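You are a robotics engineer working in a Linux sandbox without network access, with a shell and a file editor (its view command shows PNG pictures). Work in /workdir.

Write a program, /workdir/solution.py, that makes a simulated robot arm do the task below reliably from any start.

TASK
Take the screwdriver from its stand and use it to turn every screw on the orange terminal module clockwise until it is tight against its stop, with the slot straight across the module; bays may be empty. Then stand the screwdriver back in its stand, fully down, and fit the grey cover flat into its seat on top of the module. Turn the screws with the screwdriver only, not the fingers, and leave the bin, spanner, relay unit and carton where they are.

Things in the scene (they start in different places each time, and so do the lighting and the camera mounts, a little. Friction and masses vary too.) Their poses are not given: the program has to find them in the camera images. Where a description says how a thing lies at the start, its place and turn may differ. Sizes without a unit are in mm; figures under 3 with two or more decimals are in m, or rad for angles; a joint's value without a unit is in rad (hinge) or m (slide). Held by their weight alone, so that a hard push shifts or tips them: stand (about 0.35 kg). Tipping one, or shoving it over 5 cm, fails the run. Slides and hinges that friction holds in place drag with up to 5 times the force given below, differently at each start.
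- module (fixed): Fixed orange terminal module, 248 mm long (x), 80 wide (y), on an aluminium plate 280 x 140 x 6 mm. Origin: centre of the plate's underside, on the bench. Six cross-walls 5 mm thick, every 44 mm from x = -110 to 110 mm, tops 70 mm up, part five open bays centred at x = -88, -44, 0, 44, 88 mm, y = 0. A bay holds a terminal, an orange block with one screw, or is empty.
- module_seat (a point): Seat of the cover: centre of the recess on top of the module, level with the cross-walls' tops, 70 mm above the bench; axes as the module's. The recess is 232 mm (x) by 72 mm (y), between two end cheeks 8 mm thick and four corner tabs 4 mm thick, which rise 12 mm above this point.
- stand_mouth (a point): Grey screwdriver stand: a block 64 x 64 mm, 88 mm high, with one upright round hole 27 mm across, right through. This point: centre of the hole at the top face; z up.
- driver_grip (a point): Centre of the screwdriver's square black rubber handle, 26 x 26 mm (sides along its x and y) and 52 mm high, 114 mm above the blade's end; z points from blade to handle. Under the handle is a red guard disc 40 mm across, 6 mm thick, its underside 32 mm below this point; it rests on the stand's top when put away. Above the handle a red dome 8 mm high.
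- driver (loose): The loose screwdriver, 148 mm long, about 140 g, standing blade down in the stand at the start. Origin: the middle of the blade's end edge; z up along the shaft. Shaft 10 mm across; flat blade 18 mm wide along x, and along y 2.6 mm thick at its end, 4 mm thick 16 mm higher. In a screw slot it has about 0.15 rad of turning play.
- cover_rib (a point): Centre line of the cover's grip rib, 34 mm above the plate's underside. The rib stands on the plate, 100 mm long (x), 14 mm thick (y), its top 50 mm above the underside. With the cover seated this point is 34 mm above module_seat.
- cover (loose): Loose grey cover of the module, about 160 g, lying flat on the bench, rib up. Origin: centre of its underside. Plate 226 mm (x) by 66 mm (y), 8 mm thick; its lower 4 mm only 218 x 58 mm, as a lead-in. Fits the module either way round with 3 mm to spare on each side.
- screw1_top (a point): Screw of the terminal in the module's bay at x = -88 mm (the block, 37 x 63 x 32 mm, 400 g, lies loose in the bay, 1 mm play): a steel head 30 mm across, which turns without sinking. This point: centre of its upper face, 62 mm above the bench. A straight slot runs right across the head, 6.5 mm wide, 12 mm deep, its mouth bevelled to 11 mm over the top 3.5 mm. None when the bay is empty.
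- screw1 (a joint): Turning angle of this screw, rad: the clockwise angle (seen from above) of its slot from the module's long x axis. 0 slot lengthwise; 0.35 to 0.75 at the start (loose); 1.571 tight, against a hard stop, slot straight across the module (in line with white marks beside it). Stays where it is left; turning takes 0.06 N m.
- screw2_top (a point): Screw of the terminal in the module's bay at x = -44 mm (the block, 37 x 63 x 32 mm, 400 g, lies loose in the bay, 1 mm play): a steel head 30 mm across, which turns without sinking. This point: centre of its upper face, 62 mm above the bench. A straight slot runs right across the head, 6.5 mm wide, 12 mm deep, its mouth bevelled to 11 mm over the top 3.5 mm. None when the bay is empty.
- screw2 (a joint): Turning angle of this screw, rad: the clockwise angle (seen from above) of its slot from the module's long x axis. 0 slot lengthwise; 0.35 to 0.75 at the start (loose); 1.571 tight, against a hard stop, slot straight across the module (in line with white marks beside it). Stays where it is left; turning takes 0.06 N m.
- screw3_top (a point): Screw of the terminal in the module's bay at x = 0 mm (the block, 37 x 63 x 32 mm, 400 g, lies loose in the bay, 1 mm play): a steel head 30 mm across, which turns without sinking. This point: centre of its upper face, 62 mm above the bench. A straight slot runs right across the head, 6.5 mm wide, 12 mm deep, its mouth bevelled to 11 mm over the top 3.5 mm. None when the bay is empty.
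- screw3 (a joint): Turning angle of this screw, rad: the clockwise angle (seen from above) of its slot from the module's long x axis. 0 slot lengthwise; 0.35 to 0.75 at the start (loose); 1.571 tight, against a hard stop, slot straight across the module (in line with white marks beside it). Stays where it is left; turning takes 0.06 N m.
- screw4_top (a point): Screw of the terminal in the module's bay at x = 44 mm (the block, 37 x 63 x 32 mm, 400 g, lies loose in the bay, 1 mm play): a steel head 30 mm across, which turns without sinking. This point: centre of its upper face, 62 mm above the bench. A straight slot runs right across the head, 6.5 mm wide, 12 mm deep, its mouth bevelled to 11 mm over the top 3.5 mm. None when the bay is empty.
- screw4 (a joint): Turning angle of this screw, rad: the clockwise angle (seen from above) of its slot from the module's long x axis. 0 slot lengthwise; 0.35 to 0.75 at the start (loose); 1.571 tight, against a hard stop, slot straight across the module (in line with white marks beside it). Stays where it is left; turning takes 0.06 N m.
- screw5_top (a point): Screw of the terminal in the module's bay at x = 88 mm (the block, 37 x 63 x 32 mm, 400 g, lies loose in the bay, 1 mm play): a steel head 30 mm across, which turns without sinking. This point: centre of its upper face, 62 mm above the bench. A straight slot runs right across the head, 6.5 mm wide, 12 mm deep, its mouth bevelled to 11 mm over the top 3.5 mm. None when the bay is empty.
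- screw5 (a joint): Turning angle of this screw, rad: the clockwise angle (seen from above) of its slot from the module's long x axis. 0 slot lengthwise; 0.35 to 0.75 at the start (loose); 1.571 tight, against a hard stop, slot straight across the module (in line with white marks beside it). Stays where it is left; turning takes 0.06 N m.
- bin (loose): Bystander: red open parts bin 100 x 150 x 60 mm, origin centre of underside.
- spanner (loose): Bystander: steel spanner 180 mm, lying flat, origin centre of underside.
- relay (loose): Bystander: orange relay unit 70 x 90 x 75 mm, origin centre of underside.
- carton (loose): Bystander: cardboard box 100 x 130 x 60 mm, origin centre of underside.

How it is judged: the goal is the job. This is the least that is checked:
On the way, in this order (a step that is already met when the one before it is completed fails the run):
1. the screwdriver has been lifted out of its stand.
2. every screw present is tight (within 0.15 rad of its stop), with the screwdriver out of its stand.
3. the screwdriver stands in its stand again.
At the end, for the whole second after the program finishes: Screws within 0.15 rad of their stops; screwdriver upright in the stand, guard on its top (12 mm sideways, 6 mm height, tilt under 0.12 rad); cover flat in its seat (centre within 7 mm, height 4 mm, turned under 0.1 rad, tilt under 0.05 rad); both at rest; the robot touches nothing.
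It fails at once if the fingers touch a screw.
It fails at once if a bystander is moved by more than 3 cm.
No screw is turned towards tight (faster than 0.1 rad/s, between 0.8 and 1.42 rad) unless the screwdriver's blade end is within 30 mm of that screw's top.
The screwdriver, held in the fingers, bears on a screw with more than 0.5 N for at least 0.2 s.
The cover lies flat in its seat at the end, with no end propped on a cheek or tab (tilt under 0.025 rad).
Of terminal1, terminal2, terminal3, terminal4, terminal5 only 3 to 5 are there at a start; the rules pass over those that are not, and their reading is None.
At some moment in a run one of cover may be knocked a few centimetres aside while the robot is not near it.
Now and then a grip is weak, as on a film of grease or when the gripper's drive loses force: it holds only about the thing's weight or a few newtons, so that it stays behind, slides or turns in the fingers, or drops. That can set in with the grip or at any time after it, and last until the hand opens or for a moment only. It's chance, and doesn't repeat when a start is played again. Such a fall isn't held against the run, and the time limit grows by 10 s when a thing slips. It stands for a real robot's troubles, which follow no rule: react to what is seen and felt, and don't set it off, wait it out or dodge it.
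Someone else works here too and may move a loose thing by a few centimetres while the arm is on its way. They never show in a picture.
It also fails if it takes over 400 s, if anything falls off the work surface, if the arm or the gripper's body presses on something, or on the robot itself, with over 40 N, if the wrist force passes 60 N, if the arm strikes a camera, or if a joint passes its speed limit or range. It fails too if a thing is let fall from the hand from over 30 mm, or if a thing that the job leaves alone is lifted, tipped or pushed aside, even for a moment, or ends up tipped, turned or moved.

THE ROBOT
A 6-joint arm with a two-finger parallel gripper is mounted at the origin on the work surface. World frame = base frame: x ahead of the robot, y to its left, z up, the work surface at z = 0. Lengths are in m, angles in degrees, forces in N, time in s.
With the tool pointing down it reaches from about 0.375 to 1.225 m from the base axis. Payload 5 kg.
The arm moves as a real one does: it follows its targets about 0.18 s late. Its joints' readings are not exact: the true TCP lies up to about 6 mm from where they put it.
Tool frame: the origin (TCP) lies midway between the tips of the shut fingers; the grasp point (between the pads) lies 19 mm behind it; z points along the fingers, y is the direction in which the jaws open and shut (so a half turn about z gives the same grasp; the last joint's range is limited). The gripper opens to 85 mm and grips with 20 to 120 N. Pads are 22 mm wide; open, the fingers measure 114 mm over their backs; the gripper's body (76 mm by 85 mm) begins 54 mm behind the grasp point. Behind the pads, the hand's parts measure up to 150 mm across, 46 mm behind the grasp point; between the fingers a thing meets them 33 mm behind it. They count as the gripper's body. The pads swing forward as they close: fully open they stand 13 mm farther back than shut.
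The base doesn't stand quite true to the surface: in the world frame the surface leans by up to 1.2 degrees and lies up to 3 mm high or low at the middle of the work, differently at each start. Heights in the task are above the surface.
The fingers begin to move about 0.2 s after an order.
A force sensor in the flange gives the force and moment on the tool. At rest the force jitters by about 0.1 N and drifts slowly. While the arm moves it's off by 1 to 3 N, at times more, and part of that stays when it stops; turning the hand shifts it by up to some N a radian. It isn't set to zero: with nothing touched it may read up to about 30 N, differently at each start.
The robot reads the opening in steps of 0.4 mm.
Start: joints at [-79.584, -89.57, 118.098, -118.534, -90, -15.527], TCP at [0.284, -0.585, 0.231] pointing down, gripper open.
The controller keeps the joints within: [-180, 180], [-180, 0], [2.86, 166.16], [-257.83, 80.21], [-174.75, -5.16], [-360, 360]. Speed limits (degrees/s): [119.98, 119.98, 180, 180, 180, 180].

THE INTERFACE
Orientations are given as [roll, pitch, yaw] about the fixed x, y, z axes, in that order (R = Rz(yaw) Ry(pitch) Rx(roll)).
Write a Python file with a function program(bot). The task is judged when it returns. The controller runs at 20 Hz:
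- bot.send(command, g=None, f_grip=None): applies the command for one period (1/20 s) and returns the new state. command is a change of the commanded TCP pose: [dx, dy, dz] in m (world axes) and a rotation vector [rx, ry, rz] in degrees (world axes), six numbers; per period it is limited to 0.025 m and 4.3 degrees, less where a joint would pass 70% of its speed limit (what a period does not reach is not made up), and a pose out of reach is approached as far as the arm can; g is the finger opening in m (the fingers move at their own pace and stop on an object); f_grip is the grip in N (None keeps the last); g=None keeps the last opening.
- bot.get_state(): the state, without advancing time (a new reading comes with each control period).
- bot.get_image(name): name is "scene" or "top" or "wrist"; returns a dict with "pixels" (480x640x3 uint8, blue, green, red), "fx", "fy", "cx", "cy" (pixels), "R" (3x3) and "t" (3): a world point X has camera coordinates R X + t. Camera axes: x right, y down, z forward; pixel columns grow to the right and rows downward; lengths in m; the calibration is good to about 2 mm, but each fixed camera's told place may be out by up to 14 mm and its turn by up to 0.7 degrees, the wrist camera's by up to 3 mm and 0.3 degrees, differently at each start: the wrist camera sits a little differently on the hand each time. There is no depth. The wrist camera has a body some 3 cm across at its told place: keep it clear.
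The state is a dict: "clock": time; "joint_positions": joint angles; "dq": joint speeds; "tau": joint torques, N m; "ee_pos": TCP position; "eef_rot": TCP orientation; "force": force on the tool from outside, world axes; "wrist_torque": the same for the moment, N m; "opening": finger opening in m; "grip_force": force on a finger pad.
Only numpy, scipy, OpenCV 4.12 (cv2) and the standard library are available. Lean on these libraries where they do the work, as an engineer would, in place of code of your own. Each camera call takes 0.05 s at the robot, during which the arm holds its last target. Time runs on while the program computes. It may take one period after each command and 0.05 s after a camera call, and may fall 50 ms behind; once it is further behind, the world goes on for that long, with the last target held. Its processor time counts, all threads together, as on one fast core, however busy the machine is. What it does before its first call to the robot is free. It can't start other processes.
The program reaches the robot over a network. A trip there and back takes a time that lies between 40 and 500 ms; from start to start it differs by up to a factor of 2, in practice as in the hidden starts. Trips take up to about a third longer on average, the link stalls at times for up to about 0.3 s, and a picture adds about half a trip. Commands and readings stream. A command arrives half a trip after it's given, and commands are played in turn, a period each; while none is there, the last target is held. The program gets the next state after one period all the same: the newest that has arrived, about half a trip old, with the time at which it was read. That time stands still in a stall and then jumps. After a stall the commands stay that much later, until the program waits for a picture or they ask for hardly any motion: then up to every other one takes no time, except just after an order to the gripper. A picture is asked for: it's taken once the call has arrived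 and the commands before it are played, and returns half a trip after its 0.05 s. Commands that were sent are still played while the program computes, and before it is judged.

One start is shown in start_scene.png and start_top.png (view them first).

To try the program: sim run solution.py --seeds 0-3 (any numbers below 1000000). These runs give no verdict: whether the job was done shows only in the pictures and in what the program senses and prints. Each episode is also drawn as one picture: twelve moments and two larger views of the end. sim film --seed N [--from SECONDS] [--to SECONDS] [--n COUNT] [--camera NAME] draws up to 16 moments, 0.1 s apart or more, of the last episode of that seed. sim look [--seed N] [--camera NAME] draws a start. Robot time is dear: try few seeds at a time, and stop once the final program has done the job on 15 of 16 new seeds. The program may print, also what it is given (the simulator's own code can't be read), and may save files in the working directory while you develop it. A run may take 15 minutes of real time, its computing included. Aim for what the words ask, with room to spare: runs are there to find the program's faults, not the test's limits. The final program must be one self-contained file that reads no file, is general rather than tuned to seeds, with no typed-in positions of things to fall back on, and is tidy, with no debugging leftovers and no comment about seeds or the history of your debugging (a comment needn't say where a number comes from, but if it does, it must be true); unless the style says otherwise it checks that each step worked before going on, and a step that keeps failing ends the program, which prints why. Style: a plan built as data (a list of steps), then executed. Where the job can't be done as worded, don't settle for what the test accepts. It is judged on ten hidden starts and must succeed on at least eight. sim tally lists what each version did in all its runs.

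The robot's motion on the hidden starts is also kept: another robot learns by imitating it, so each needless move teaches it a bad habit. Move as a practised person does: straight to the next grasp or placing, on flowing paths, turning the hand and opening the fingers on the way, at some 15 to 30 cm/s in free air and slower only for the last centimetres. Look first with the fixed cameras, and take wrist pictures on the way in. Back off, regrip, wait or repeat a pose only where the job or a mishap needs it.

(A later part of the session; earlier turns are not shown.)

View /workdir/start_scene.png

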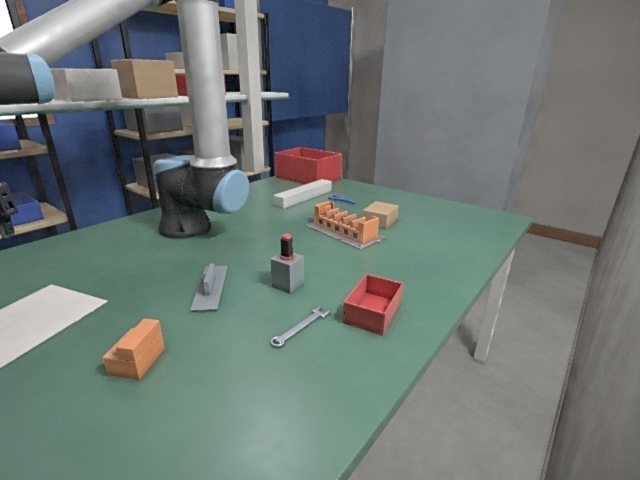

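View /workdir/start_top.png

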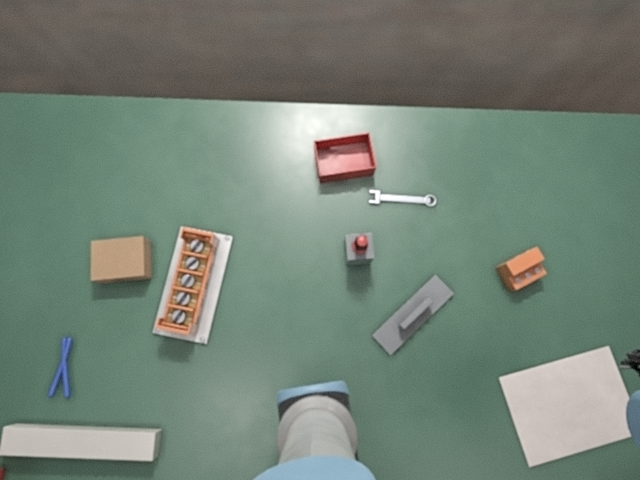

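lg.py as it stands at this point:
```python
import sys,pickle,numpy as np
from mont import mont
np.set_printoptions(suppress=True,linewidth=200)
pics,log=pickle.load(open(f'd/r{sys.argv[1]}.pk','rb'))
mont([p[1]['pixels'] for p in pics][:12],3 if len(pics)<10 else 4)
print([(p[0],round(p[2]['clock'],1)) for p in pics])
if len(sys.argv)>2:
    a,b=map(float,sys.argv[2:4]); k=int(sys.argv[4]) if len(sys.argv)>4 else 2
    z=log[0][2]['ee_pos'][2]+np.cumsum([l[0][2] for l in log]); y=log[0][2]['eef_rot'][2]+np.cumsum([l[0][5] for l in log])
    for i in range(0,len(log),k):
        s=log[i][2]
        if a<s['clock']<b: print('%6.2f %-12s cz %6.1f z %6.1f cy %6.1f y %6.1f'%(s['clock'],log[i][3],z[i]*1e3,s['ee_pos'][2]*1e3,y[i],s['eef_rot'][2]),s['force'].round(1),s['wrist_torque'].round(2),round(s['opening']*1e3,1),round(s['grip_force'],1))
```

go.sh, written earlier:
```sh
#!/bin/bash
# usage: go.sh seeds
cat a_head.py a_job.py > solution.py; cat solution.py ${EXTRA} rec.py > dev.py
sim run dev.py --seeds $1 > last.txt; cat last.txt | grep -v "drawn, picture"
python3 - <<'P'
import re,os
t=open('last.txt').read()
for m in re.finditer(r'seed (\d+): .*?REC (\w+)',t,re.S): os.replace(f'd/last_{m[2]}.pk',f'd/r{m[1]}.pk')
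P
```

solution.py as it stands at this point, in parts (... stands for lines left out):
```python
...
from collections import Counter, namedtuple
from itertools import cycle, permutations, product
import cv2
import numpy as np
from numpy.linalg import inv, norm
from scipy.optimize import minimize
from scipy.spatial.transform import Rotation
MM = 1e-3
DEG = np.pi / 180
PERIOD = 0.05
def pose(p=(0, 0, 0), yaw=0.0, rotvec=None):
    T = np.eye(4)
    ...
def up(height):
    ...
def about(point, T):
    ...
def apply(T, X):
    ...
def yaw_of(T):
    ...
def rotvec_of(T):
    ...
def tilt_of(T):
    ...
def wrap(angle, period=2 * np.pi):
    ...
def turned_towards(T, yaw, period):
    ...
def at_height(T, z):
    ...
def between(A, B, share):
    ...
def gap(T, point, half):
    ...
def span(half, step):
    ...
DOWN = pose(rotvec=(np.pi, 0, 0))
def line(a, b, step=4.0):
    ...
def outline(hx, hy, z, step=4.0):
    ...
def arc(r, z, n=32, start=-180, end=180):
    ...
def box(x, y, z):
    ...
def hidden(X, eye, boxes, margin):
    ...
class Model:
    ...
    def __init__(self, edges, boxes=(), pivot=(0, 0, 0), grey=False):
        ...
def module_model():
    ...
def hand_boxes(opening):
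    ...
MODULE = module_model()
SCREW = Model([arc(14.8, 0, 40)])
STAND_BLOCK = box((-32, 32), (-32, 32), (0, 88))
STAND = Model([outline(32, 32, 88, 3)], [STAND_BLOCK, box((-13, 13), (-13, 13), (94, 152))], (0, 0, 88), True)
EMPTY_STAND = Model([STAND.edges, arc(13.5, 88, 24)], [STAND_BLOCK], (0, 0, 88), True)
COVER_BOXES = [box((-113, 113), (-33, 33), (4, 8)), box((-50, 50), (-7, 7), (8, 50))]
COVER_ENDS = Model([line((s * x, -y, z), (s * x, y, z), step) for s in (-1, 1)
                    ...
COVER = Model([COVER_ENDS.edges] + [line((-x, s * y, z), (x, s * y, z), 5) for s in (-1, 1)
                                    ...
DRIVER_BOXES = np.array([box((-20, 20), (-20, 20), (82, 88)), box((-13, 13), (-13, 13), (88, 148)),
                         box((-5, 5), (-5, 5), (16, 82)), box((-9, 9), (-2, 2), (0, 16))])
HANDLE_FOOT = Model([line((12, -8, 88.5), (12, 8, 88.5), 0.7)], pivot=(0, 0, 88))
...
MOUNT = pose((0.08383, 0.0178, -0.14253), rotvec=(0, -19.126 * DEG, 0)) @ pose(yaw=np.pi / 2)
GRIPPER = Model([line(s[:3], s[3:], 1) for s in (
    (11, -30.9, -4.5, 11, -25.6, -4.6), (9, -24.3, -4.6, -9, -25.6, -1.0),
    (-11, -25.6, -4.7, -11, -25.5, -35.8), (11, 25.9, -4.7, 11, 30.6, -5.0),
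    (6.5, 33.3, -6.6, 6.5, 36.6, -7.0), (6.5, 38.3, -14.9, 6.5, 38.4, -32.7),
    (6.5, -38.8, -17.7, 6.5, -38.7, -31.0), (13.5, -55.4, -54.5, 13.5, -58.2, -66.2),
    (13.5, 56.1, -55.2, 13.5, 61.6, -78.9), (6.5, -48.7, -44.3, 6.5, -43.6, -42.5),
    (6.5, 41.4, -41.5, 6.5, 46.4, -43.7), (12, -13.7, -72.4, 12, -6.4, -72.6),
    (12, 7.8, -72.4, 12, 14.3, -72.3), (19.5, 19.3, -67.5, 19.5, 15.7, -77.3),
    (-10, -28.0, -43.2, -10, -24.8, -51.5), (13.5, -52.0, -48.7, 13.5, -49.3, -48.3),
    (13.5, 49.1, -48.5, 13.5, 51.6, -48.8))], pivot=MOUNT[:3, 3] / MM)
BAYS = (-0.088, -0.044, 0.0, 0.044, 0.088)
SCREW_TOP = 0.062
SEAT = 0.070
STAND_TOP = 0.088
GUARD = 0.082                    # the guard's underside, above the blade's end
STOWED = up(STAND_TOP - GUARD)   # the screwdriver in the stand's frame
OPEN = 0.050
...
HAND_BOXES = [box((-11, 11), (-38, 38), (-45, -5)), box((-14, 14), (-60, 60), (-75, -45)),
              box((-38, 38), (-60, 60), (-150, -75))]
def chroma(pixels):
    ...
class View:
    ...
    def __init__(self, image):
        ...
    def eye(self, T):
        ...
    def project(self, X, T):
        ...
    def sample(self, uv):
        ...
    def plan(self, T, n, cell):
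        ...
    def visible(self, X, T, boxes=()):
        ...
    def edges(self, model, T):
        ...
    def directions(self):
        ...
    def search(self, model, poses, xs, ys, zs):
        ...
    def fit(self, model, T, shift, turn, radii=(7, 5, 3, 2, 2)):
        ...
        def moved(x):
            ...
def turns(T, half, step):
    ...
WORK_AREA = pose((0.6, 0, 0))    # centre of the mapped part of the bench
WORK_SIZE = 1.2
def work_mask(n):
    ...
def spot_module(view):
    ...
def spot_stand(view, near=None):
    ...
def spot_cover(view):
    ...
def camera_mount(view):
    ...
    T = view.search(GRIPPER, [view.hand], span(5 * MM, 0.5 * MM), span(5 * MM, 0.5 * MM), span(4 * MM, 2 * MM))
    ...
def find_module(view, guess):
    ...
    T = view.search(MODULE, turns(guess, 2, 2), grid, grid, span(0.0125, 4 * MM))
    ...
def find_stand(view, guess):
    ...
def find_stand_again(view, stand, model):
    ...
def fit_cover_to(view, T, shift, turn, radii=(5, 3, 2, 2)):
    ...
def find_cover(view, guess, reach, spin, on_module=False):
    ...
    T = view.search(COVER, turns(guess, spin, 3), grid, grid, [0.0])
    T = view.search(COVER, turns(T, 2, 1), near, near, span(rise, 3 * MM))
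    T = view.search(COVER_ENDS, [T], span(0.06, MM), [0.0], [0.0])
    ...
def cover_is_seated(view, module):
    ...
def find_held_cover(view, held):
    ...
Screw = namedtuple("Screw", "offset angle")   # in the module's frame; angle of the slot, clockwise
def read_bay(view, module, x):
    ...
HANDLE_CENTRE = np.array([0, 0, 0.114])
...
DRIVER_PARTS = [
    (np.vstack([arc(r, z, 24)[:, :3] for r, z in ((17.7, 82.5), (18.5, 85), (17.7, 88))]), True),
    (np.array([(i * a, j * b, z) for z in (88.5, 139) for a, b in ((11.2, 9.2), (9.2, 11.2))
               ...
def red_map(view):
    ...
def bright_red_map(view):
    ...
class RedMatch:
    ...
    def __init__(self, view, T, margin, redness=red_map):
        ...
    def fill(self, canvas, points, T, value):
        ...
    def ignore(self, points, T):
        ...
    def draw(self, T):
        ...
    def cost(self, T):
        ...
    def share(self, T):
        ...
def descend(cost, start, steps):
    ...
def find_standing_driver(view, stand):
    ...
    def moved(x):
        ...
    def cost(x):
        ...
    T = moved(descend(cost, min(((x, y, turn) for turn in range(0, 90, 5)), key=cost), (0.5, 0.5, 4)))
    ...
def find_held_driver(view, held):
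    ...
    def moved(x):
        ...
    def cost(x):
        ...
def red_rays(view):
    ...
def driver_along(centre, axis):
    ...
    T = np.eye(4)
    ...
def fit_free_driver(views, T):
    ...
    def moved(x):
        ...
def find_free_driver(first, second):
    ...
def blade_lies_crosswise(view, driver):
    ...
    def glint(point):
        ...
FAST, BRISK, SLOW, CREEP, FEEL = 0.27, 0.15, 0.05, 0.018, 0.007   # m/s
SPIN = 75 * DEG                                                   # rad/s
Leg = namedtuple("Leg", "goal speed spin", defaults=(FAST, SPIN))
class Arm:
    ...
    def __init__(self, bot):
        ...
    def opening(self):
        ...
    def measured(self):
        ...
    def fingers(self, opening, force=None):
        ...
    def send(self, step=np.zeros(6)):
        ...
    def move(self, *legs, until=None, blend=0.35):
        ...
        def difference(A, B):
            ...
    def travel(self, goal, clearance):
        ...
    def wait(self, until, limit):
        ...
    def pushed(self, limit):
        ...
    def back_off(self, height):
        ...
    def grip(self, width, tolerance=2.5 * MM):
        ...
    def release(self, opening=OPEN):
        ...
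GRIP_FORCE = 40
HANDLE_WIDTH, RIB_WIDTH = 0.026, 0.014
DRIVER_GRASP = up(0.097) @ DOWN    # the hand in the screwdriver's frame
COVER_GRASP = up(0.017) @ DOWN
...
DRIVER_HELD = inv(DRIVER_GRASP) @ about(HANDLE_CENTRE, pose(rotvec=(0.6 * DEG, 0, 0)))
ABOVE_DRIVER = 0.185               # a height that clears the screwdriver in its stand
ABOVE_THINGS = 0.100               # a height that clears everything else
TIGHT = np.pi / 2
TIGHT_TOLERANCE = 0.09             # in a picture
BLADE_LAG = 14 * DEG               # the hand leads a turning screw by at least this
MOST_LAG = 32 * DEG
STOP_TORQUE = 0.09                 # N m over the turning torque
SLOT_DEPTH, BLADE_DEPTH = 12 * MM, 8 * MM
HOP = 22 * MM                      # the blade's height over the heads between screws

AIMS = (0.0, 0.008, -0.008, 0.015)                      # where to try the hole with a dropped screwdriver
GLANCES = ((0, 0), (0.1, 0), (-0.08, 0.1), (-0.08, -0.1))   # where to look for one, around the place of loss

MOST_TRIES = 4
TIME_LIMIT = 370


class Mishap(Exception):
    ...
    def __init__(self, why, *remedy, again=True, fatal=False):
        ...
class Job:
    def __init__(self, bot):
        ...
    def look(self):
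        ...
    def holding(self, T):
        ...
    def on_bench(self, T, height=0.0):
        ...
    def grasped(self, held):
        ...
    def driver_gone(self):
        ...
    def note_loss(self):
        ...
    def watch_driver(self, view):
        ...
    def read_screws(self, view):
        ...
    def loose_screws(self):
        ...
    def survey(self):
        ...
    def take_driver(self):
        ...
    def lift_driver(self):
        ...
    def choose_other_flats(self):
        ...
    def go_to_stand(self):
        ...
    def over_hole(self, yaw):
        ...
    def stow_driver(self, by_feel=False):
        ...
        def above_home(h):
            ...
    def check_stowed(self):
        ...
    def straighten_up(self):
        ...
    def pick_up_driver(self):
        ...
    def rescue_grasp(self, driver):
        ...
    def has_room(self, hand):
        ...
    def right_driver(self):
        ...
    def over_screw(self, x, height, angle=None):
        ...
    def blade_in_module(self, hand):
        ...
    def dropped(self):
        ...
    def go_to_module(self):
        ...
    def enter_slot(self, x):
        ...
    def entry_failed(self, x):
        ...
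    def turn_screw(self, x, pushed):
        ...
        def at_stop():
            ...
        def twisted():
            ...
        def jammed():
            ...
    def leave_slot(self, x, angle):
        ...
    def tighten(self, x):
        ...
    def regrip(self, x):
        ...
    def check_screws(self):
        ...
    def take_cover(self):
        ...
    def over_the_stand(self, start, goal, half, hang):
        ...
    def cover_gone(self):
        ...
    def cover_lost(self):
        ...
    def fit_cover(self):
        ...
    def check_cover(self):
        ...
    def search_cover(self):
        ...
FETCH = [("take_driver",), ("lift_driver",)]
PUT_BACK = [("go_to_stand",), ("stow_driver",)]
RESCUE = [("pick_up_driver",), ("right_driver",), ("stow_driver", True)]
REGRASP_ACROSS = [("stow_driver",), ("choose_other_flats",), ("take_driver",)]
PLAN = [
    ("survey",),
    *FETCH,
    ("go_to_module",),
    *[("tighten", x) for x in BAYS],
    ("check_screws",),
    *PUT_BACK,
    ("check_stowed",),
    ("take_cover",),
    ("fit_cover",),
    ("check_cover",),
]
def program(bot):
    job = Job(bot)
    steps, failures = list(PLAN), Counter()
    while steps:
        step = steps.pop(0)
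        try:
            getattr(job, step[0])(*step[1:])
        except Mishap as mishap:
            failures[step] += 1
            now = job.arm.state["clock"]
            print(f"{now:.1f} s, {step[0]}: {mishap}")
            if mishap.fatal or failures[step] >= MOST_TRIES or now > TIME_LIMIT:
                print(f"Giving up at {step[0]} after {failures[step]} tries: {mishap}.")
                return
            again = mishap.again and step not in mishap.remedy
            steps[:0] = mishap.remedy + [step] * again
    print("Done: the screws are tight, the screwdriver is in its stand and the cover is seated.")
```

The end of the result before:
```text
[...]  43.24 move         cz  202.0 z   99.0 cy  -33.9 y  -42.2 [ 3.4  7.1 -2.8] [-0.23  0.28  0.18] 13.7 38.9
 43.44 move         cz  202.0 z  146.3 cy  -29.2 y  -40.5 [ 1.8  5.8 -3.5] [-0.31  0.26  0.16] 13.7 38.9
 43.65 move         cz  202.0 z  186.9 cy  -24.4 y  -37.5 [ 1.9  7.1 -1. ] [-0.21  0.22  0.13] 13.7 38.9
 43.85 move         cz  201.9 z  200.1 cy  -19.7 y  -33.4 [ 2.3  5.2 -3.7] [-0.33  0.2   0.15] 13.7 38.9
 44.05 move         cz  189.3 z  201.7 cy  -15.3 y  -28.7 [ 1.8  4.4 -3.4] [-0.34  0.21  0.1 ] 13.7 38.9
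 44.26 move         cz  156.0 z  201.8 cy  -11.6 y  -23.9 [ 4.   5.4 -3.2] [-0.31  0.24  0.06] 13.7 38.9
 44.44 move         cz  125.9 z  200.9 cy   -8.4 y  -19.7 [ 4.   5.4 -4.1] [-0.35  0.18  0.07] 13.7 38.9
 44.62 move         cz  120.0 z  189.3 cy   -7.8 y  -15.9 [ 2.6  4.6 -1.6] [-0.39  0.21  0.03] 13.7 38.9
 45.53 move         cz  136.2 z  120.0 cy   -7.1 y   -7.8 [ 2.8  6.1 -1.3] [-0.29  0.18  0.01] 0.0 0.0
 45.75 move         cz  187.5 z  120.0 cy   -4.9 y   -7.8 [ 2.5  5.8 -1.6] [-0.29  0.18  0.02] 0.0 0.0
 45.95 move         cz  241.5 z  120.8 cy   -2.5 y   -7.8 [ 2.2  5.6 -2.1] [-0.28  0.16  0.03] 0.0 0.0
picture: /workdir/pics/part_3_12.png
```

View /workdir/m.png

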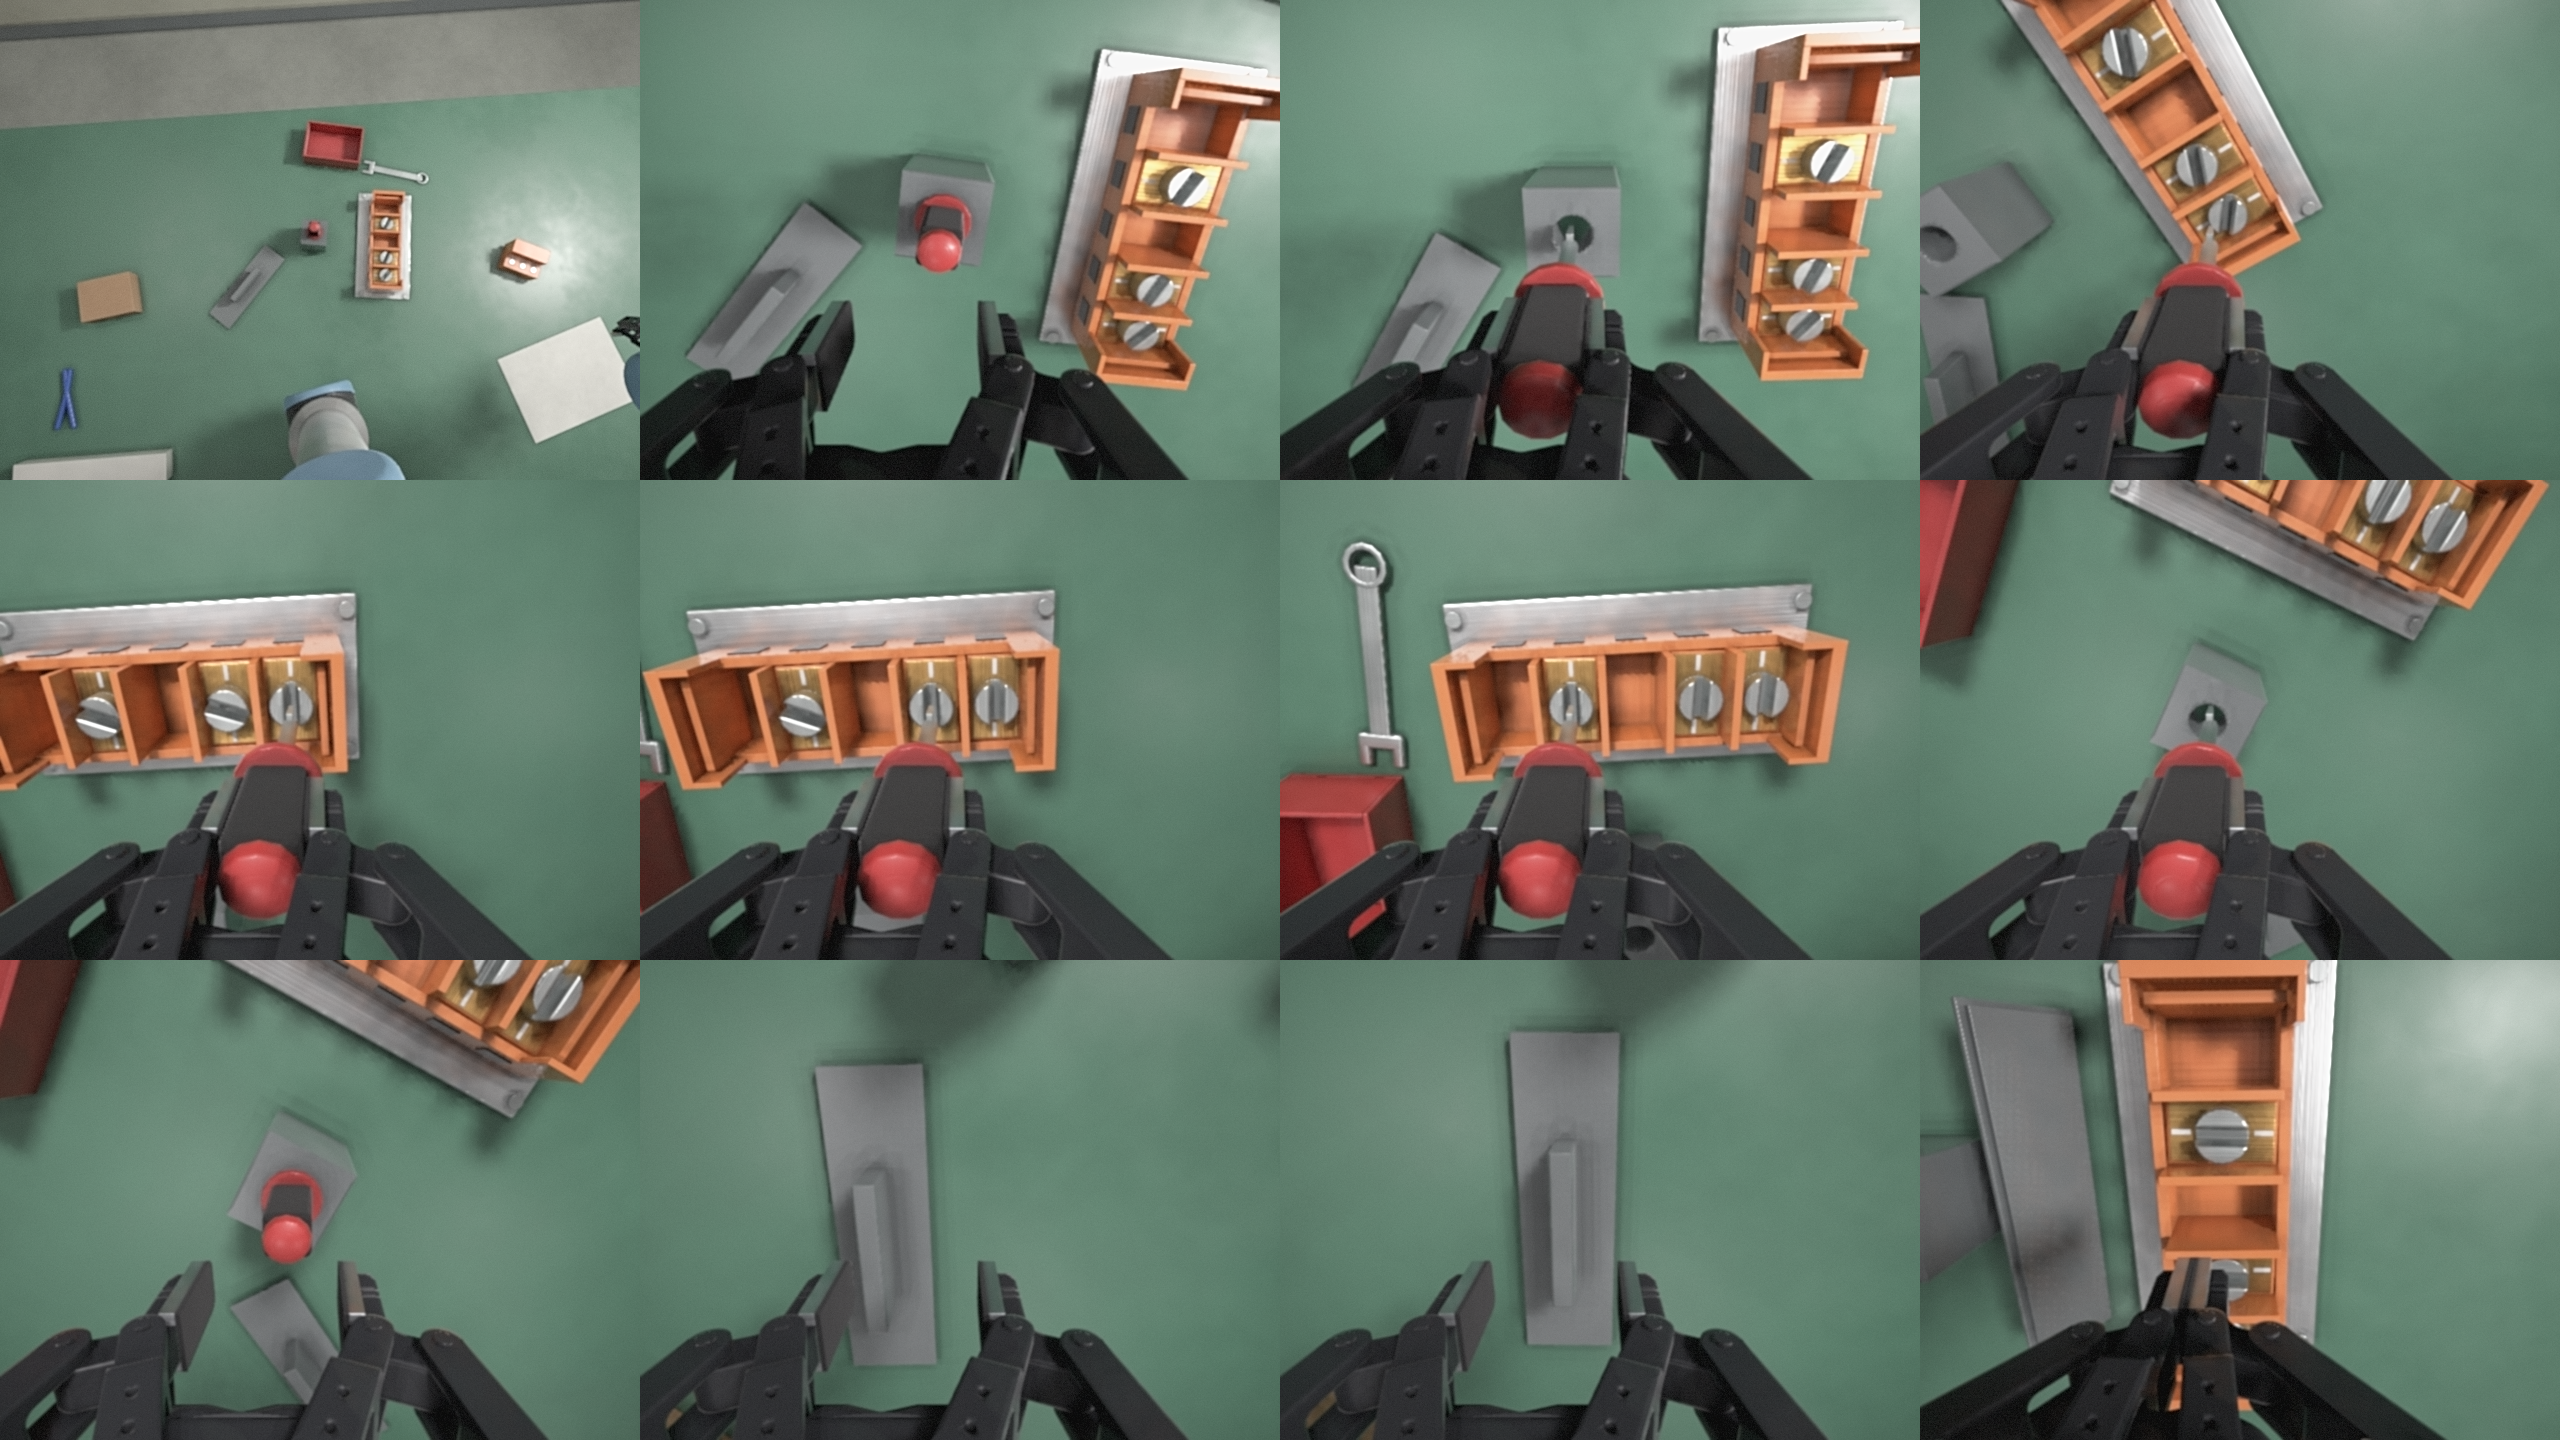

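```bash
cd /workdir && cat a_head.py a_sil.py a_job.py > solution.py && python3 - <<'E'
import re,ast
s=open('solution.py').read()
t=ast.parse(s)
names=set()
for n in ast.walk(t):
    if isinstance(n,(ast.FunctionDef,ast.ClassDef)): names.add(n.name)
    if isinstance(n,ast.Name) and isinstance(n.ctx,ast.Store): names.add(n.id)
    if isinstance(n,ast.Attribute) and isinstance(n.ctx,ast.Store): names.add(n.attr)
    if isinstance(n,ast.alias): names.add(n.asname or n.name)
print([n for n in names if len(re.findall(r'\b'+n+r'\b',s))<2])
L=s.split('\n')
for i,l in enumerate(L,1):
    if len(l)>120: print(i,len(l),l)
    if l.startswith('# -----') and (L[i-2] or L[i-3]): print('blank',i,l)
print(len(L))
E
grep -n "seed\|debug" solution.py; python3 -m pyflakes solution.py 2>&1 | head
```

```text
['program']
1225 121         if arm.move(Leg(grasp @ up(-0.045), BRISK), Leg(grasp @ up(-0.01), 0.1), Leg(grasp, SLOW), until=arm.pushed(15)):
1344
```

```bash
cd /workdir && python3 - <<'E'
s=open('a_job.py').read()
def rep(a,b):
    global s
    assert s.count(a)==1,a
    s=s.replace(a,b)
rep("Leg(grasp @ up(-0.01), 0.1), Leg(grasp, SLOW), until=arm.pushed(15)):","Leg(grasp @ up(-0.01), 0.1), Leg(grasp, SLOW),\n                    until=arm.pushed(15)):")
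rep("AIMS = (0.0, 0.008, -0.008, 0.015)                      # where to try the hole with a dropped screwdriver","AIMS = (0.0, 0.008, -0.008, 0.015)                          # where to try the hole with a rescued screwdriver")
rep("# where to look for one, around the place of loss","# where to look for a dropped one")
rep('''f"Giving up at {step[0]} after {failures[step]} tries: {mishap}."''','''f"Giving up at {step[0]}, try {failures[step]}: {mishap}."''')
open('a_job.py','w').write(s)
E
cat a_head.py a_sil.py a_job.py > solution.py; sim run solution.py --seeds 100-103
```

```text
seed 100: stopped at 31.45 s: the force at the wrist passed 60 N (31.45 s, 0.8 s of it while the program computed)
  peaks (forces smoothed over 0.04 s; joint_speed as a share of its limit): {'wrist_N': 61.92, 'joint_speed': 0.53}; upsets: ['cover knocked at 18.0 s']
seed 101: ran (77.68 s, 1.06 s of it while the program computed)
  peaks (forces smoothed over 0.04 s; joint_speed as a share of its limit): {'wrist_N': 8.58, 'joint_speed': 0.41}; upsets: ['cover knocked at 30.2 s']
  printed:
    13.4 s, tighten: the blade missed the slot
    18.2 s, tighten: the blade missed the slot again
    28.1 s, lift_driver: the blade lies crosswise in the hand
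    42.5 s, tighten: the screw is not tight yet
    46.1 s, tighten: the screw is not tight yet
    54.2 s, tighten: the blade missed the slot
    58.3 s, tighten: the screw is not tight yet
    Done: the screws are tight, the screwdriver is in its stand and the cover is seated.
seed 102: ran (41.98 s, 0.53 s of it while the program computed)
  peaks (forces smoothed over 0.04 s; joint_speed as a share of its limit): {'wrist_N': 6.15, 'joint_speed': 0.52}; upsets: ['cover was moved 26 mm at 2.3 s']
  printed:
    Done: the screws are tight, the screwdriver is in its stand and the cover is seated.
seed 103: ran (54.1 s, 0.64 s of it while the program computed)
  peaks (forces smoothed over 0.04 s; joint_speed as a share of its limit): {'wrist_N': 17.75, 'joint_speed': 0.43}; upsets: ['cover was moved 18 mm at 5.2 s', 'cover knocked at 33.0 s']
  printed:
    Done: the screws are tight, the screwdriver is in its stand and the cover is seated.
seed 100 drawn, picture: /workdir/pics/film_59_100.png
seed 101 drawn, picture: /workdir/pics/film_59_101.png
seed 102 drawn, picture: /workdir/pics/film_59_102.png
seed 103 drawn, picture: /workdir/pics/film_59_103.png
4 run
```

View /workdir/pics/film_59_100.png

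```bash
cd /workdir && sim film --seed 100 --from 28.5 --to 31.45 --n 12 --camera wrist; sim film --seed 101 --from 6 --to 19 --n 16 --camera wrist
```

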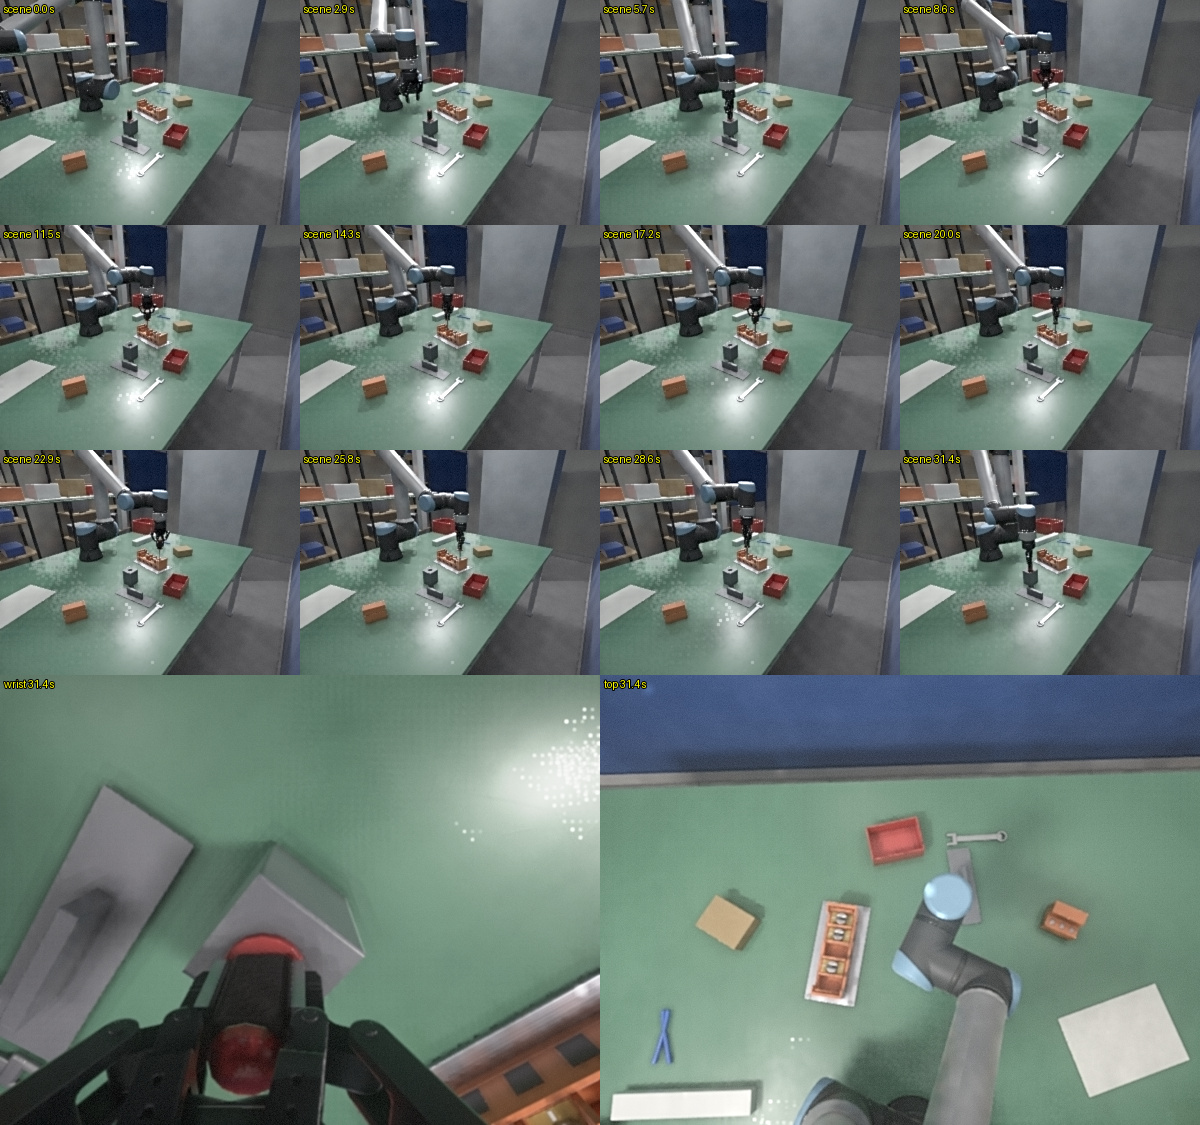

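```text
picture: /workdir/pics/part_4_100.png
picture: /workdir/pics/part_5_101.png
```

View /workdir/pics/part_4_100.png

View /workdir/pics/part_5_101.png

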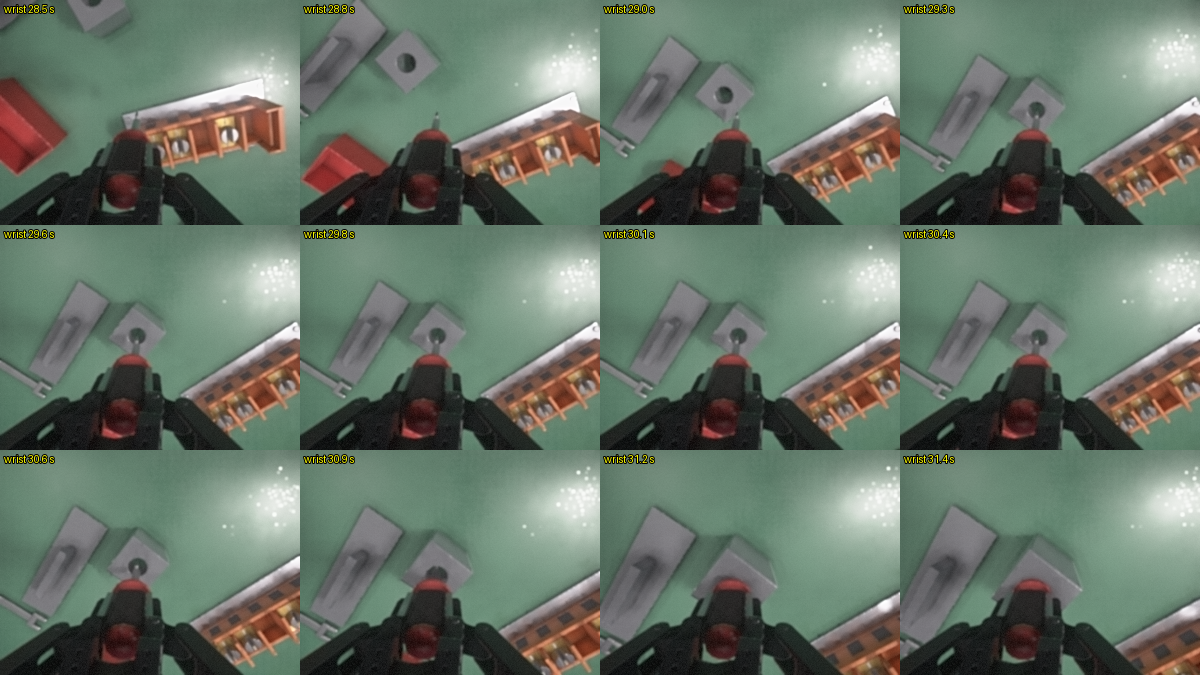

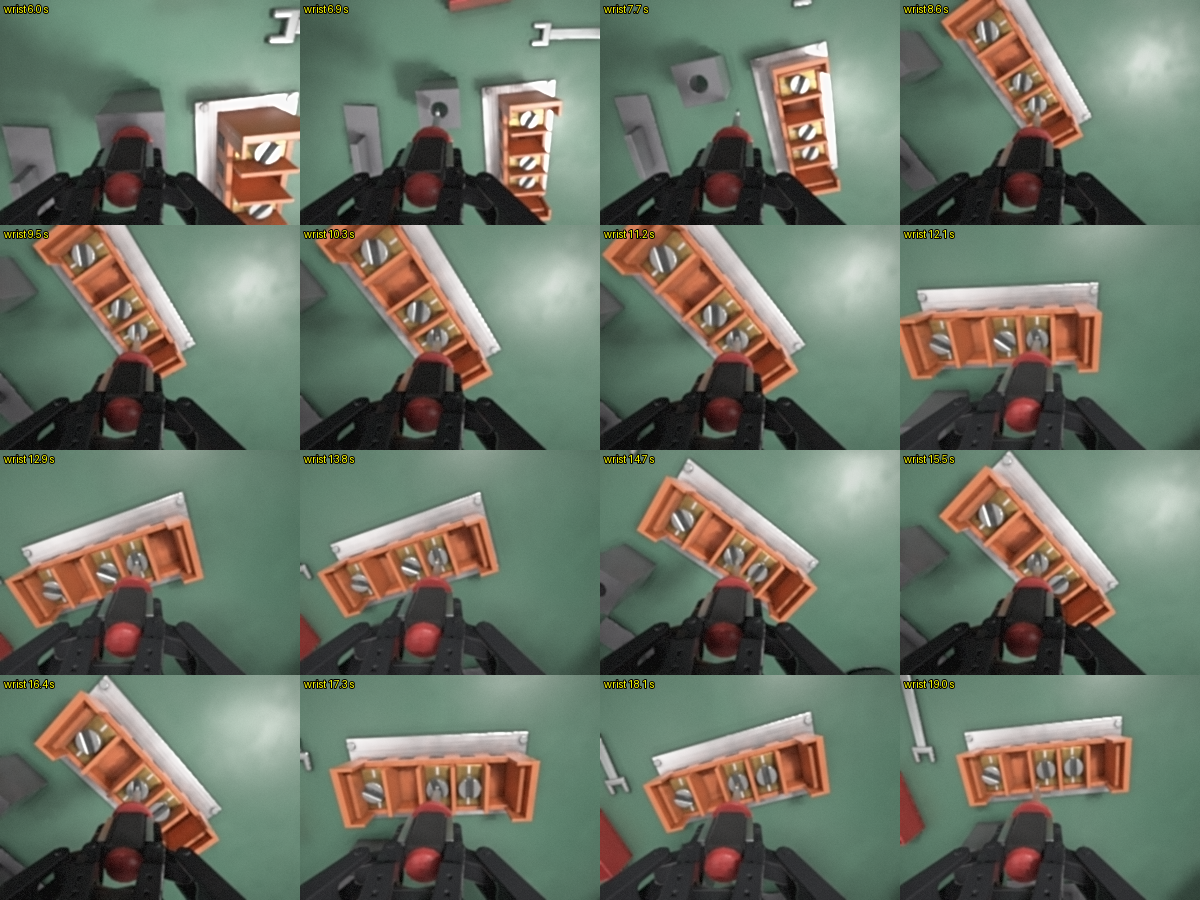

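```bash
cd /workdir && ./go.sh 100-101 | cut -c1-200 | head -70; python3 lg.py 101 10.5 13.5 1 | cut -c1-150
```

```text
seed 100: stopped at 31.50 s: the force at the wrist passed 60 N (31.5 s, 0.85 s of it while the program computed)
  peaks (forces smoothed over 0.04 s; joint_speed as a share of its limit): {'wrist_N': 62.22, 'joint_speed': 0.53}; upsets: ['cover knocked at 18.0 s']
  printed:
      . screws [None, 22, None, 35, 25] lag 14 t 0.0
      . find_held_driver [-2.9, 1.1, 0.6]
      . find_held_driver [0.1, 2.1, -0.7]
      . screws [None, 22, None, 32, 25] lag 14 t 8.9
      . find_held_driver [-0.0, 1.5, -0.7]
      . screws [None, 91, None, 33, 26] lag 16 t 14.8
      . find_held_driver [-0.1, 1.3, -0.7]
      . screws [None, 91, None, 90, 25] lag 21 t 21.1
      . find_held_driver [-0.1, 1.2, -0.8]
      . screws [None, 91, None, 93, 91] lag 23 t 27.4
      . find_held_driver [0.9, 5.5, -0.4]
    REC a5f004
seed 101: ran (64.88 s, 0.92 s of it while the program computed)
  peaks (forces smoothed over 0.04 s; joint_speed as a share of its limit): {'wrist_N': 46.62, 'joint_speed': 0.41}; upsets: ['cover knocked at 30.2 s']
  printed:
      . screws [None, 33, 41, None, 27] lag 14 t 0.0
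      . find_held_driver [2.2, 0.5, -1.1]
      . find_held_driver [0.0, 0.3, -0.1]
      . screws [None, 33, 41, None, 29] lag 14 t 8.5
      . find_held_driver [0.2, -1.2, 0.5]
      . screws [None, 91, 41, None, 29] lag 14 t 13.3
    13.3 s, tighten: the blade missed the slot
      . find_held_driver [0.3, -1.0, 0.5]
      . screws [None, 91, 86, None, 30] lag 14 t 18.1
    18.1 s, tighten: the blade missed the slot again
      . find_held_driver [-0.8, -2.5, 0.4]
      . find_held_driver [2.6, 1.2, -0.5]
    27.9 s, lift_driver: the blade lies crosswise in the hand
      . find_held_driver [1.9, 0.8, -0.9]
      . find_held_driver [-0.4, 0.4, 0.2]
      . screws [None, 91, 85, None, 30] lag 14 t 37.4
      . find_held_driver [-0.1, 2.4, 0.7]
      . screws [None, 91, 85, None, 73] lag 14 t 41.6
    41.6 s, tighten: the blade missed the slot
      . find_held_driver [0.0, 2.4, 0.6]
      . screws [None, 91, 85, None, 82] lag 14 t 45.7
    45.7 s, tighten: the screw is not tight yet
      . find_held_driver [0.0, 2.3, 0.6]
      . screws [None, 90, 85, None, 85] lag 14 t 49.2
      . find_held_driver [0.5, 0.8, -0.1]
      . find_cover ([-55.2, 21.9, -0.1, 0.3, 0.0, -1.3], 0.82)
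      . fitcover find_held_cover [-0.4, 0.2, -0.5, -0.0, 0.1, -0.0] 0.92
      . find_held_cover [-0.4, 0.2, -0.5, -0.0, 0.1, -0.0]
      . fitcover cover_is_seated [-0.1, 0.4, -0.5, 0.0, -0.0, 0.0] 0.77
    Done: the screws are tight, the screwdriver is in its stand and the cover is seated.
    REC 49d457
2 run
[('top:program', 0.3), ('wrist:take_driver', 3.8), ('wrist:lift_driver', 6.9), ('wrist:go_to_module', 8.5), ('wrist:leave_slot', 13.3), ('wrist:leave_
 10.52 turn_screw   cz  141.3 z  147.1 cy  -33.0 y  -31.1 [  3.8 -11.8  -3.4] [ 0.27  0.08 -0.18] 25.5 42.0
 10.57 turn_screw   cz  141.3 z  146.6 cy  -35.6 y  -31.1 [  3.6 -11.3  -4.1] [ 0.28  0.1  -0.17] 25.5 42.0
 10.62 turn_screw   cz  141.3 z  146.1 cy  -38.6 y  -31.1 [  3.7 -11.   -4.7] [ 0.3   0.11 -0.16] 25.5 42.0
 10.68 turn_screw   cz  141.3 z  145.4 cy  -41.6 y  -31.1 [  3.4 -11.4  -5.5] [ 0.34  0.13 -0.18] 25.5 42.0
 10.72 turn_screw   cz  141.3 z  144.8 cy  -44.6 y  -31.1 [  3.8 -11.6  -4.9] [ 0.31  0.11 -0.18] 25.5 42.0
 10.78 turn_screw   cz  141.3 z  143.9 cy  -47.6 y  -31.1 [  4.4 -11.6  -4.3] [ 0.31  0.11 -0.16] 25.5 42.0
 10.81 turn_screw   cz  141.3 z  143.3 cy  -50.6 y  -31.1 [  4.  -11.7  -4.6] [ 0.31  0.12 -0.15] 25.5 42.0
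 10.88 turn_screw   cz  141.3 z  142.4 cy  -53.6 y  -31.1 [  3.9 -11.6  -4.1] [ 0.29  0.1  -0.18] 25.5 42.0
 10.93 turn_screw   cz  141.3 z  142.0 cy  -56.6 y  -31.2 [  3.8 -11.4  -4.1] [ 0.29  0.1  -0.17] 25.5 42.0
 10.97 turn_screw   cz  141.3 z  141.7 cy  -59.6 y  -31.4 [  4.  -11.2  -4.3] [ 0.3   0.11 -0.15] 25.5 42.0
 11.00 turn_screw   cz  141.3 z  141.5 cy  -62.6 y  -31.8 [  3.7 -11.6  -4.3] [ 0.3   0.1  -0.17] 25.5 42.0
 11.07 turn_screw   cz  141.3 z  141.3 cy  -65.6 y  -33.7 [  3.8 -11.3  -3.9] [ 0.26  0.09 -0.12] 25.5 42.1
 11.11 turn_screw   cz  141.3 z  141.3 cy  -68.6 y  -35.0 [  4.4 -12.   -4. ] [ 0.3   0.1  -0.11] 25.5 42.1
 11.18 turn_screw   cz  141.3 z  141.2 cy  -71.6 y  -38.1 [ 3.9 -9.4 -2.7] [ 0.68 -0.32 -0.1 ] 25.5 42.2
 11.22 turn_screw   cz  141.3 z  141.2 cy  -74.6 y  -40.3 [ 3.4 -9.7 -4.5] [ 0.69 -0.24 -0.08] 25.5 42.2
 11.28 turn_screw   cz  141.3 z  141.2 cy  -77.6 y  -43.5 [  4.  -11.1  -3.5] [ 0.56 -0.18  0.  ] 25.5 42.2
 11.32 turn_screw   cz  141.3 z  141.2 cy  -80.6 y  -45.9 [  4.7 -10.2  -3.4] [ 0.41 -0.3   0.12] 25.5 42.2
 11.37 turn_screw   cz  141.3 z  141.2 cy  -83.6 y  -48.8 [ 6.5 -9.6 -4. ] [ 0.2  -0.81  0.16] 25.5 42.0
 11.43 turn_screw   cz  141.3 z  141.3 cy  -86.6 y  -52.3 [ 6.9 -9.7 -4.1] [ 0.17 -0.85  0.22] 25.5 42.0
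 11.46 turn_screw   cz  141.3 z  141.3 cy  -89.6 y  -54.2 [  7.7 -10.3  -3.4] [ 0.15 -0.89  0.24] 25.5 42.0
 11.53 turn_screw   cz  141.3 z  141.3 cy  -92.6 y  -58.2 [  8.2 -10.1  -4.7] [ 0.11 -0.95  0.31] 25.5 42.0
 11.57 turn_screw   cz  141.3 z  141.3 cy  -95.6 y  -61.2 [ 7.  -9.3 -4.5] [ 0.09 -1.01  0.27] 25.5 42.0
 11.62 turn_screw   cz  141.3 z  141.3 cy  -98.5 y  -63.7 [  6.9 -10.9  -5.5] [ 0.05 -1.03  0.29] 25.5 42.0
 11.68 turn_screw   cz  141.3 z  141.3 cy -100.8 y  -67.2 [ 7.9 -9.8 -5.3] [-0.01 -1.08  0.36] 25.5 42.0
 11.72 turn_screw   cz  141.3 z  141.4 cy -102.3 y  -70.2 [  8.6 -11.4  -3.6] [-0.08 -1.1   0.39] 25.5 42.0
 11.76 turn_screw   cz  141.3 z  141.3 cy -103.0 y  -72.2 [  8.4 -10.2  -4.5] [-0.06 -1.12  0.4 ] 25.5 42.0
 11.82 turn_screw   cz  141.3 z  141.4 cy -103.5 y  -75.7 [  9.3 -10.   -3.7] [-0.16 -1.12  0.45] 25.5 42.0
 11.86 turn_screw   cz  141.3 z  141.4 cy -104.0 y  -78.2 [  9.4 -10.1  -4.4] [-0.18 -1.14  0.5 ] 25.5 42.0
 11.93 turn_screw   cz  141.3 z  141.4 cy -104.5 y  -82.2 [  9.  -10.1  -4.2] [-0.28 -1.14  0.53] 25.5 42.0
 11.97 turn_screw   cz  141.3 z  141.4 cy -105.0 y  -85.2 [ 10.4 -10.6  -5.7] [-0.27 -1.17  0.55] 25.5 42.0
 12.03 turn_screw   cz  141.3 z  141.4 cy -105.5 y  -88.2 [ 11.5 -10.   -4.6] [-0.36 -1.16  0.6 ] 25.5 42.0
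 12.07 turn_screw   cz  141.3 z  141.4 cy -106.0 y  -90.7 [11.  -9.5 -3.8] [-0.44 -1.15  0.56] 25.5 42.0
 12.12 turn_screw   cz  141.3 z  141.4 cy -106.5 y  -93.6 [ 11.  -10.7  -4.9] [-0.39 -1.15  0.62] 25.5 42.0
 12.17 entry_failed cz  143.3 z  141.4 cy -106.5 y  -96.3 [ 12.3 -10.8  -4.1] [-0.39 -1.14  0.67] 25.5 42.0
 12.21 leave_slot   cz  143.7 z  141.4 cy -106.5 y  -98.2 [ 11.2 -10.6  -5.1] [-0.39 -1.13  0.65] 25.5 42.0
 12.28 leave_slot   cz  145.2 z  141.4 cy -106.5 y -100.5 [ 12.8 -10.8  -4.6] [-0.41 -1.09  0.69] 25.5 42.0
 12.32 leave_slot   cz  148.2 z  141.4 cy -106.5 y -101.5 [ 13.  -10.6  -4.9] [-0.4  -1.09  0.69] 25.5 42.0
 12.38 leave_slot   cz  152.3 z  141.4 cy -106.5 y -102.6 [ 13.1 -10.3  -5. ] [-0.4  -1.09  0.68] 25.5 42.0
 12.42 leave_slot   cz  156.8 z  141.4 cy -106.5 y -103.3 [12.4 -9.9 -5.2] [-0.4  -1.1   0.67] 25.5 42.0
 12.47 leave_slot   cz  161.3 z  141.4 cy -106.5 y -104.1 [ 12.3 -10.8  -4.6] [-0.38 -1.11  0.68] 25.5 42.0
 12.49 leave_slot   cz  165.5 z  141.4 cy -106.5 y -104.3 [ 12.  -10.5  -5.5] [-0.36 -1.12  0.67] 25.5 42.0
 12.54 leave_slot   cz  168.8 z  141.4 cy -106.5 y -104.8 [ 12.4 -10.8  -6.1] [-0.37 -1.11  0.68] 25.5 42.0
 12.62 leave_slot   cz  170.6 z  141.5 cy -106.5 y -105.6 [ 12.7 -11.3  -7.1] [-0.32 -1.08  0.75] 25.5 41.9
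 12.66 leave_slot   cz  171.2 z  141.8 cy -106.5 y -105.9 [12.9 -9.8 -6.2] [-0.11 -1.13  0.73] 25.5 41.9
 12.72 leave_slot   cz  171.3 z  142.8 cy -106.5 y -106.2 [12.8 -8.8 -6. ] [ 0.08 -1.12  0.7 ] 25.5 41.9
 13.41 enter_slot   cz  171.3 z  171.0 cy -106.2 y -106.5 [ 9.8 -9.1 -4.5] [0.22 0.09 0.61] 25.5 42.2
 13.46 enter_slot   cz  171.2 z  171.1 cy -104.9 y -106.5 [ 9.8 -9.  -4.4] [0.23 0.1  0.62] 25.5 42.2
```

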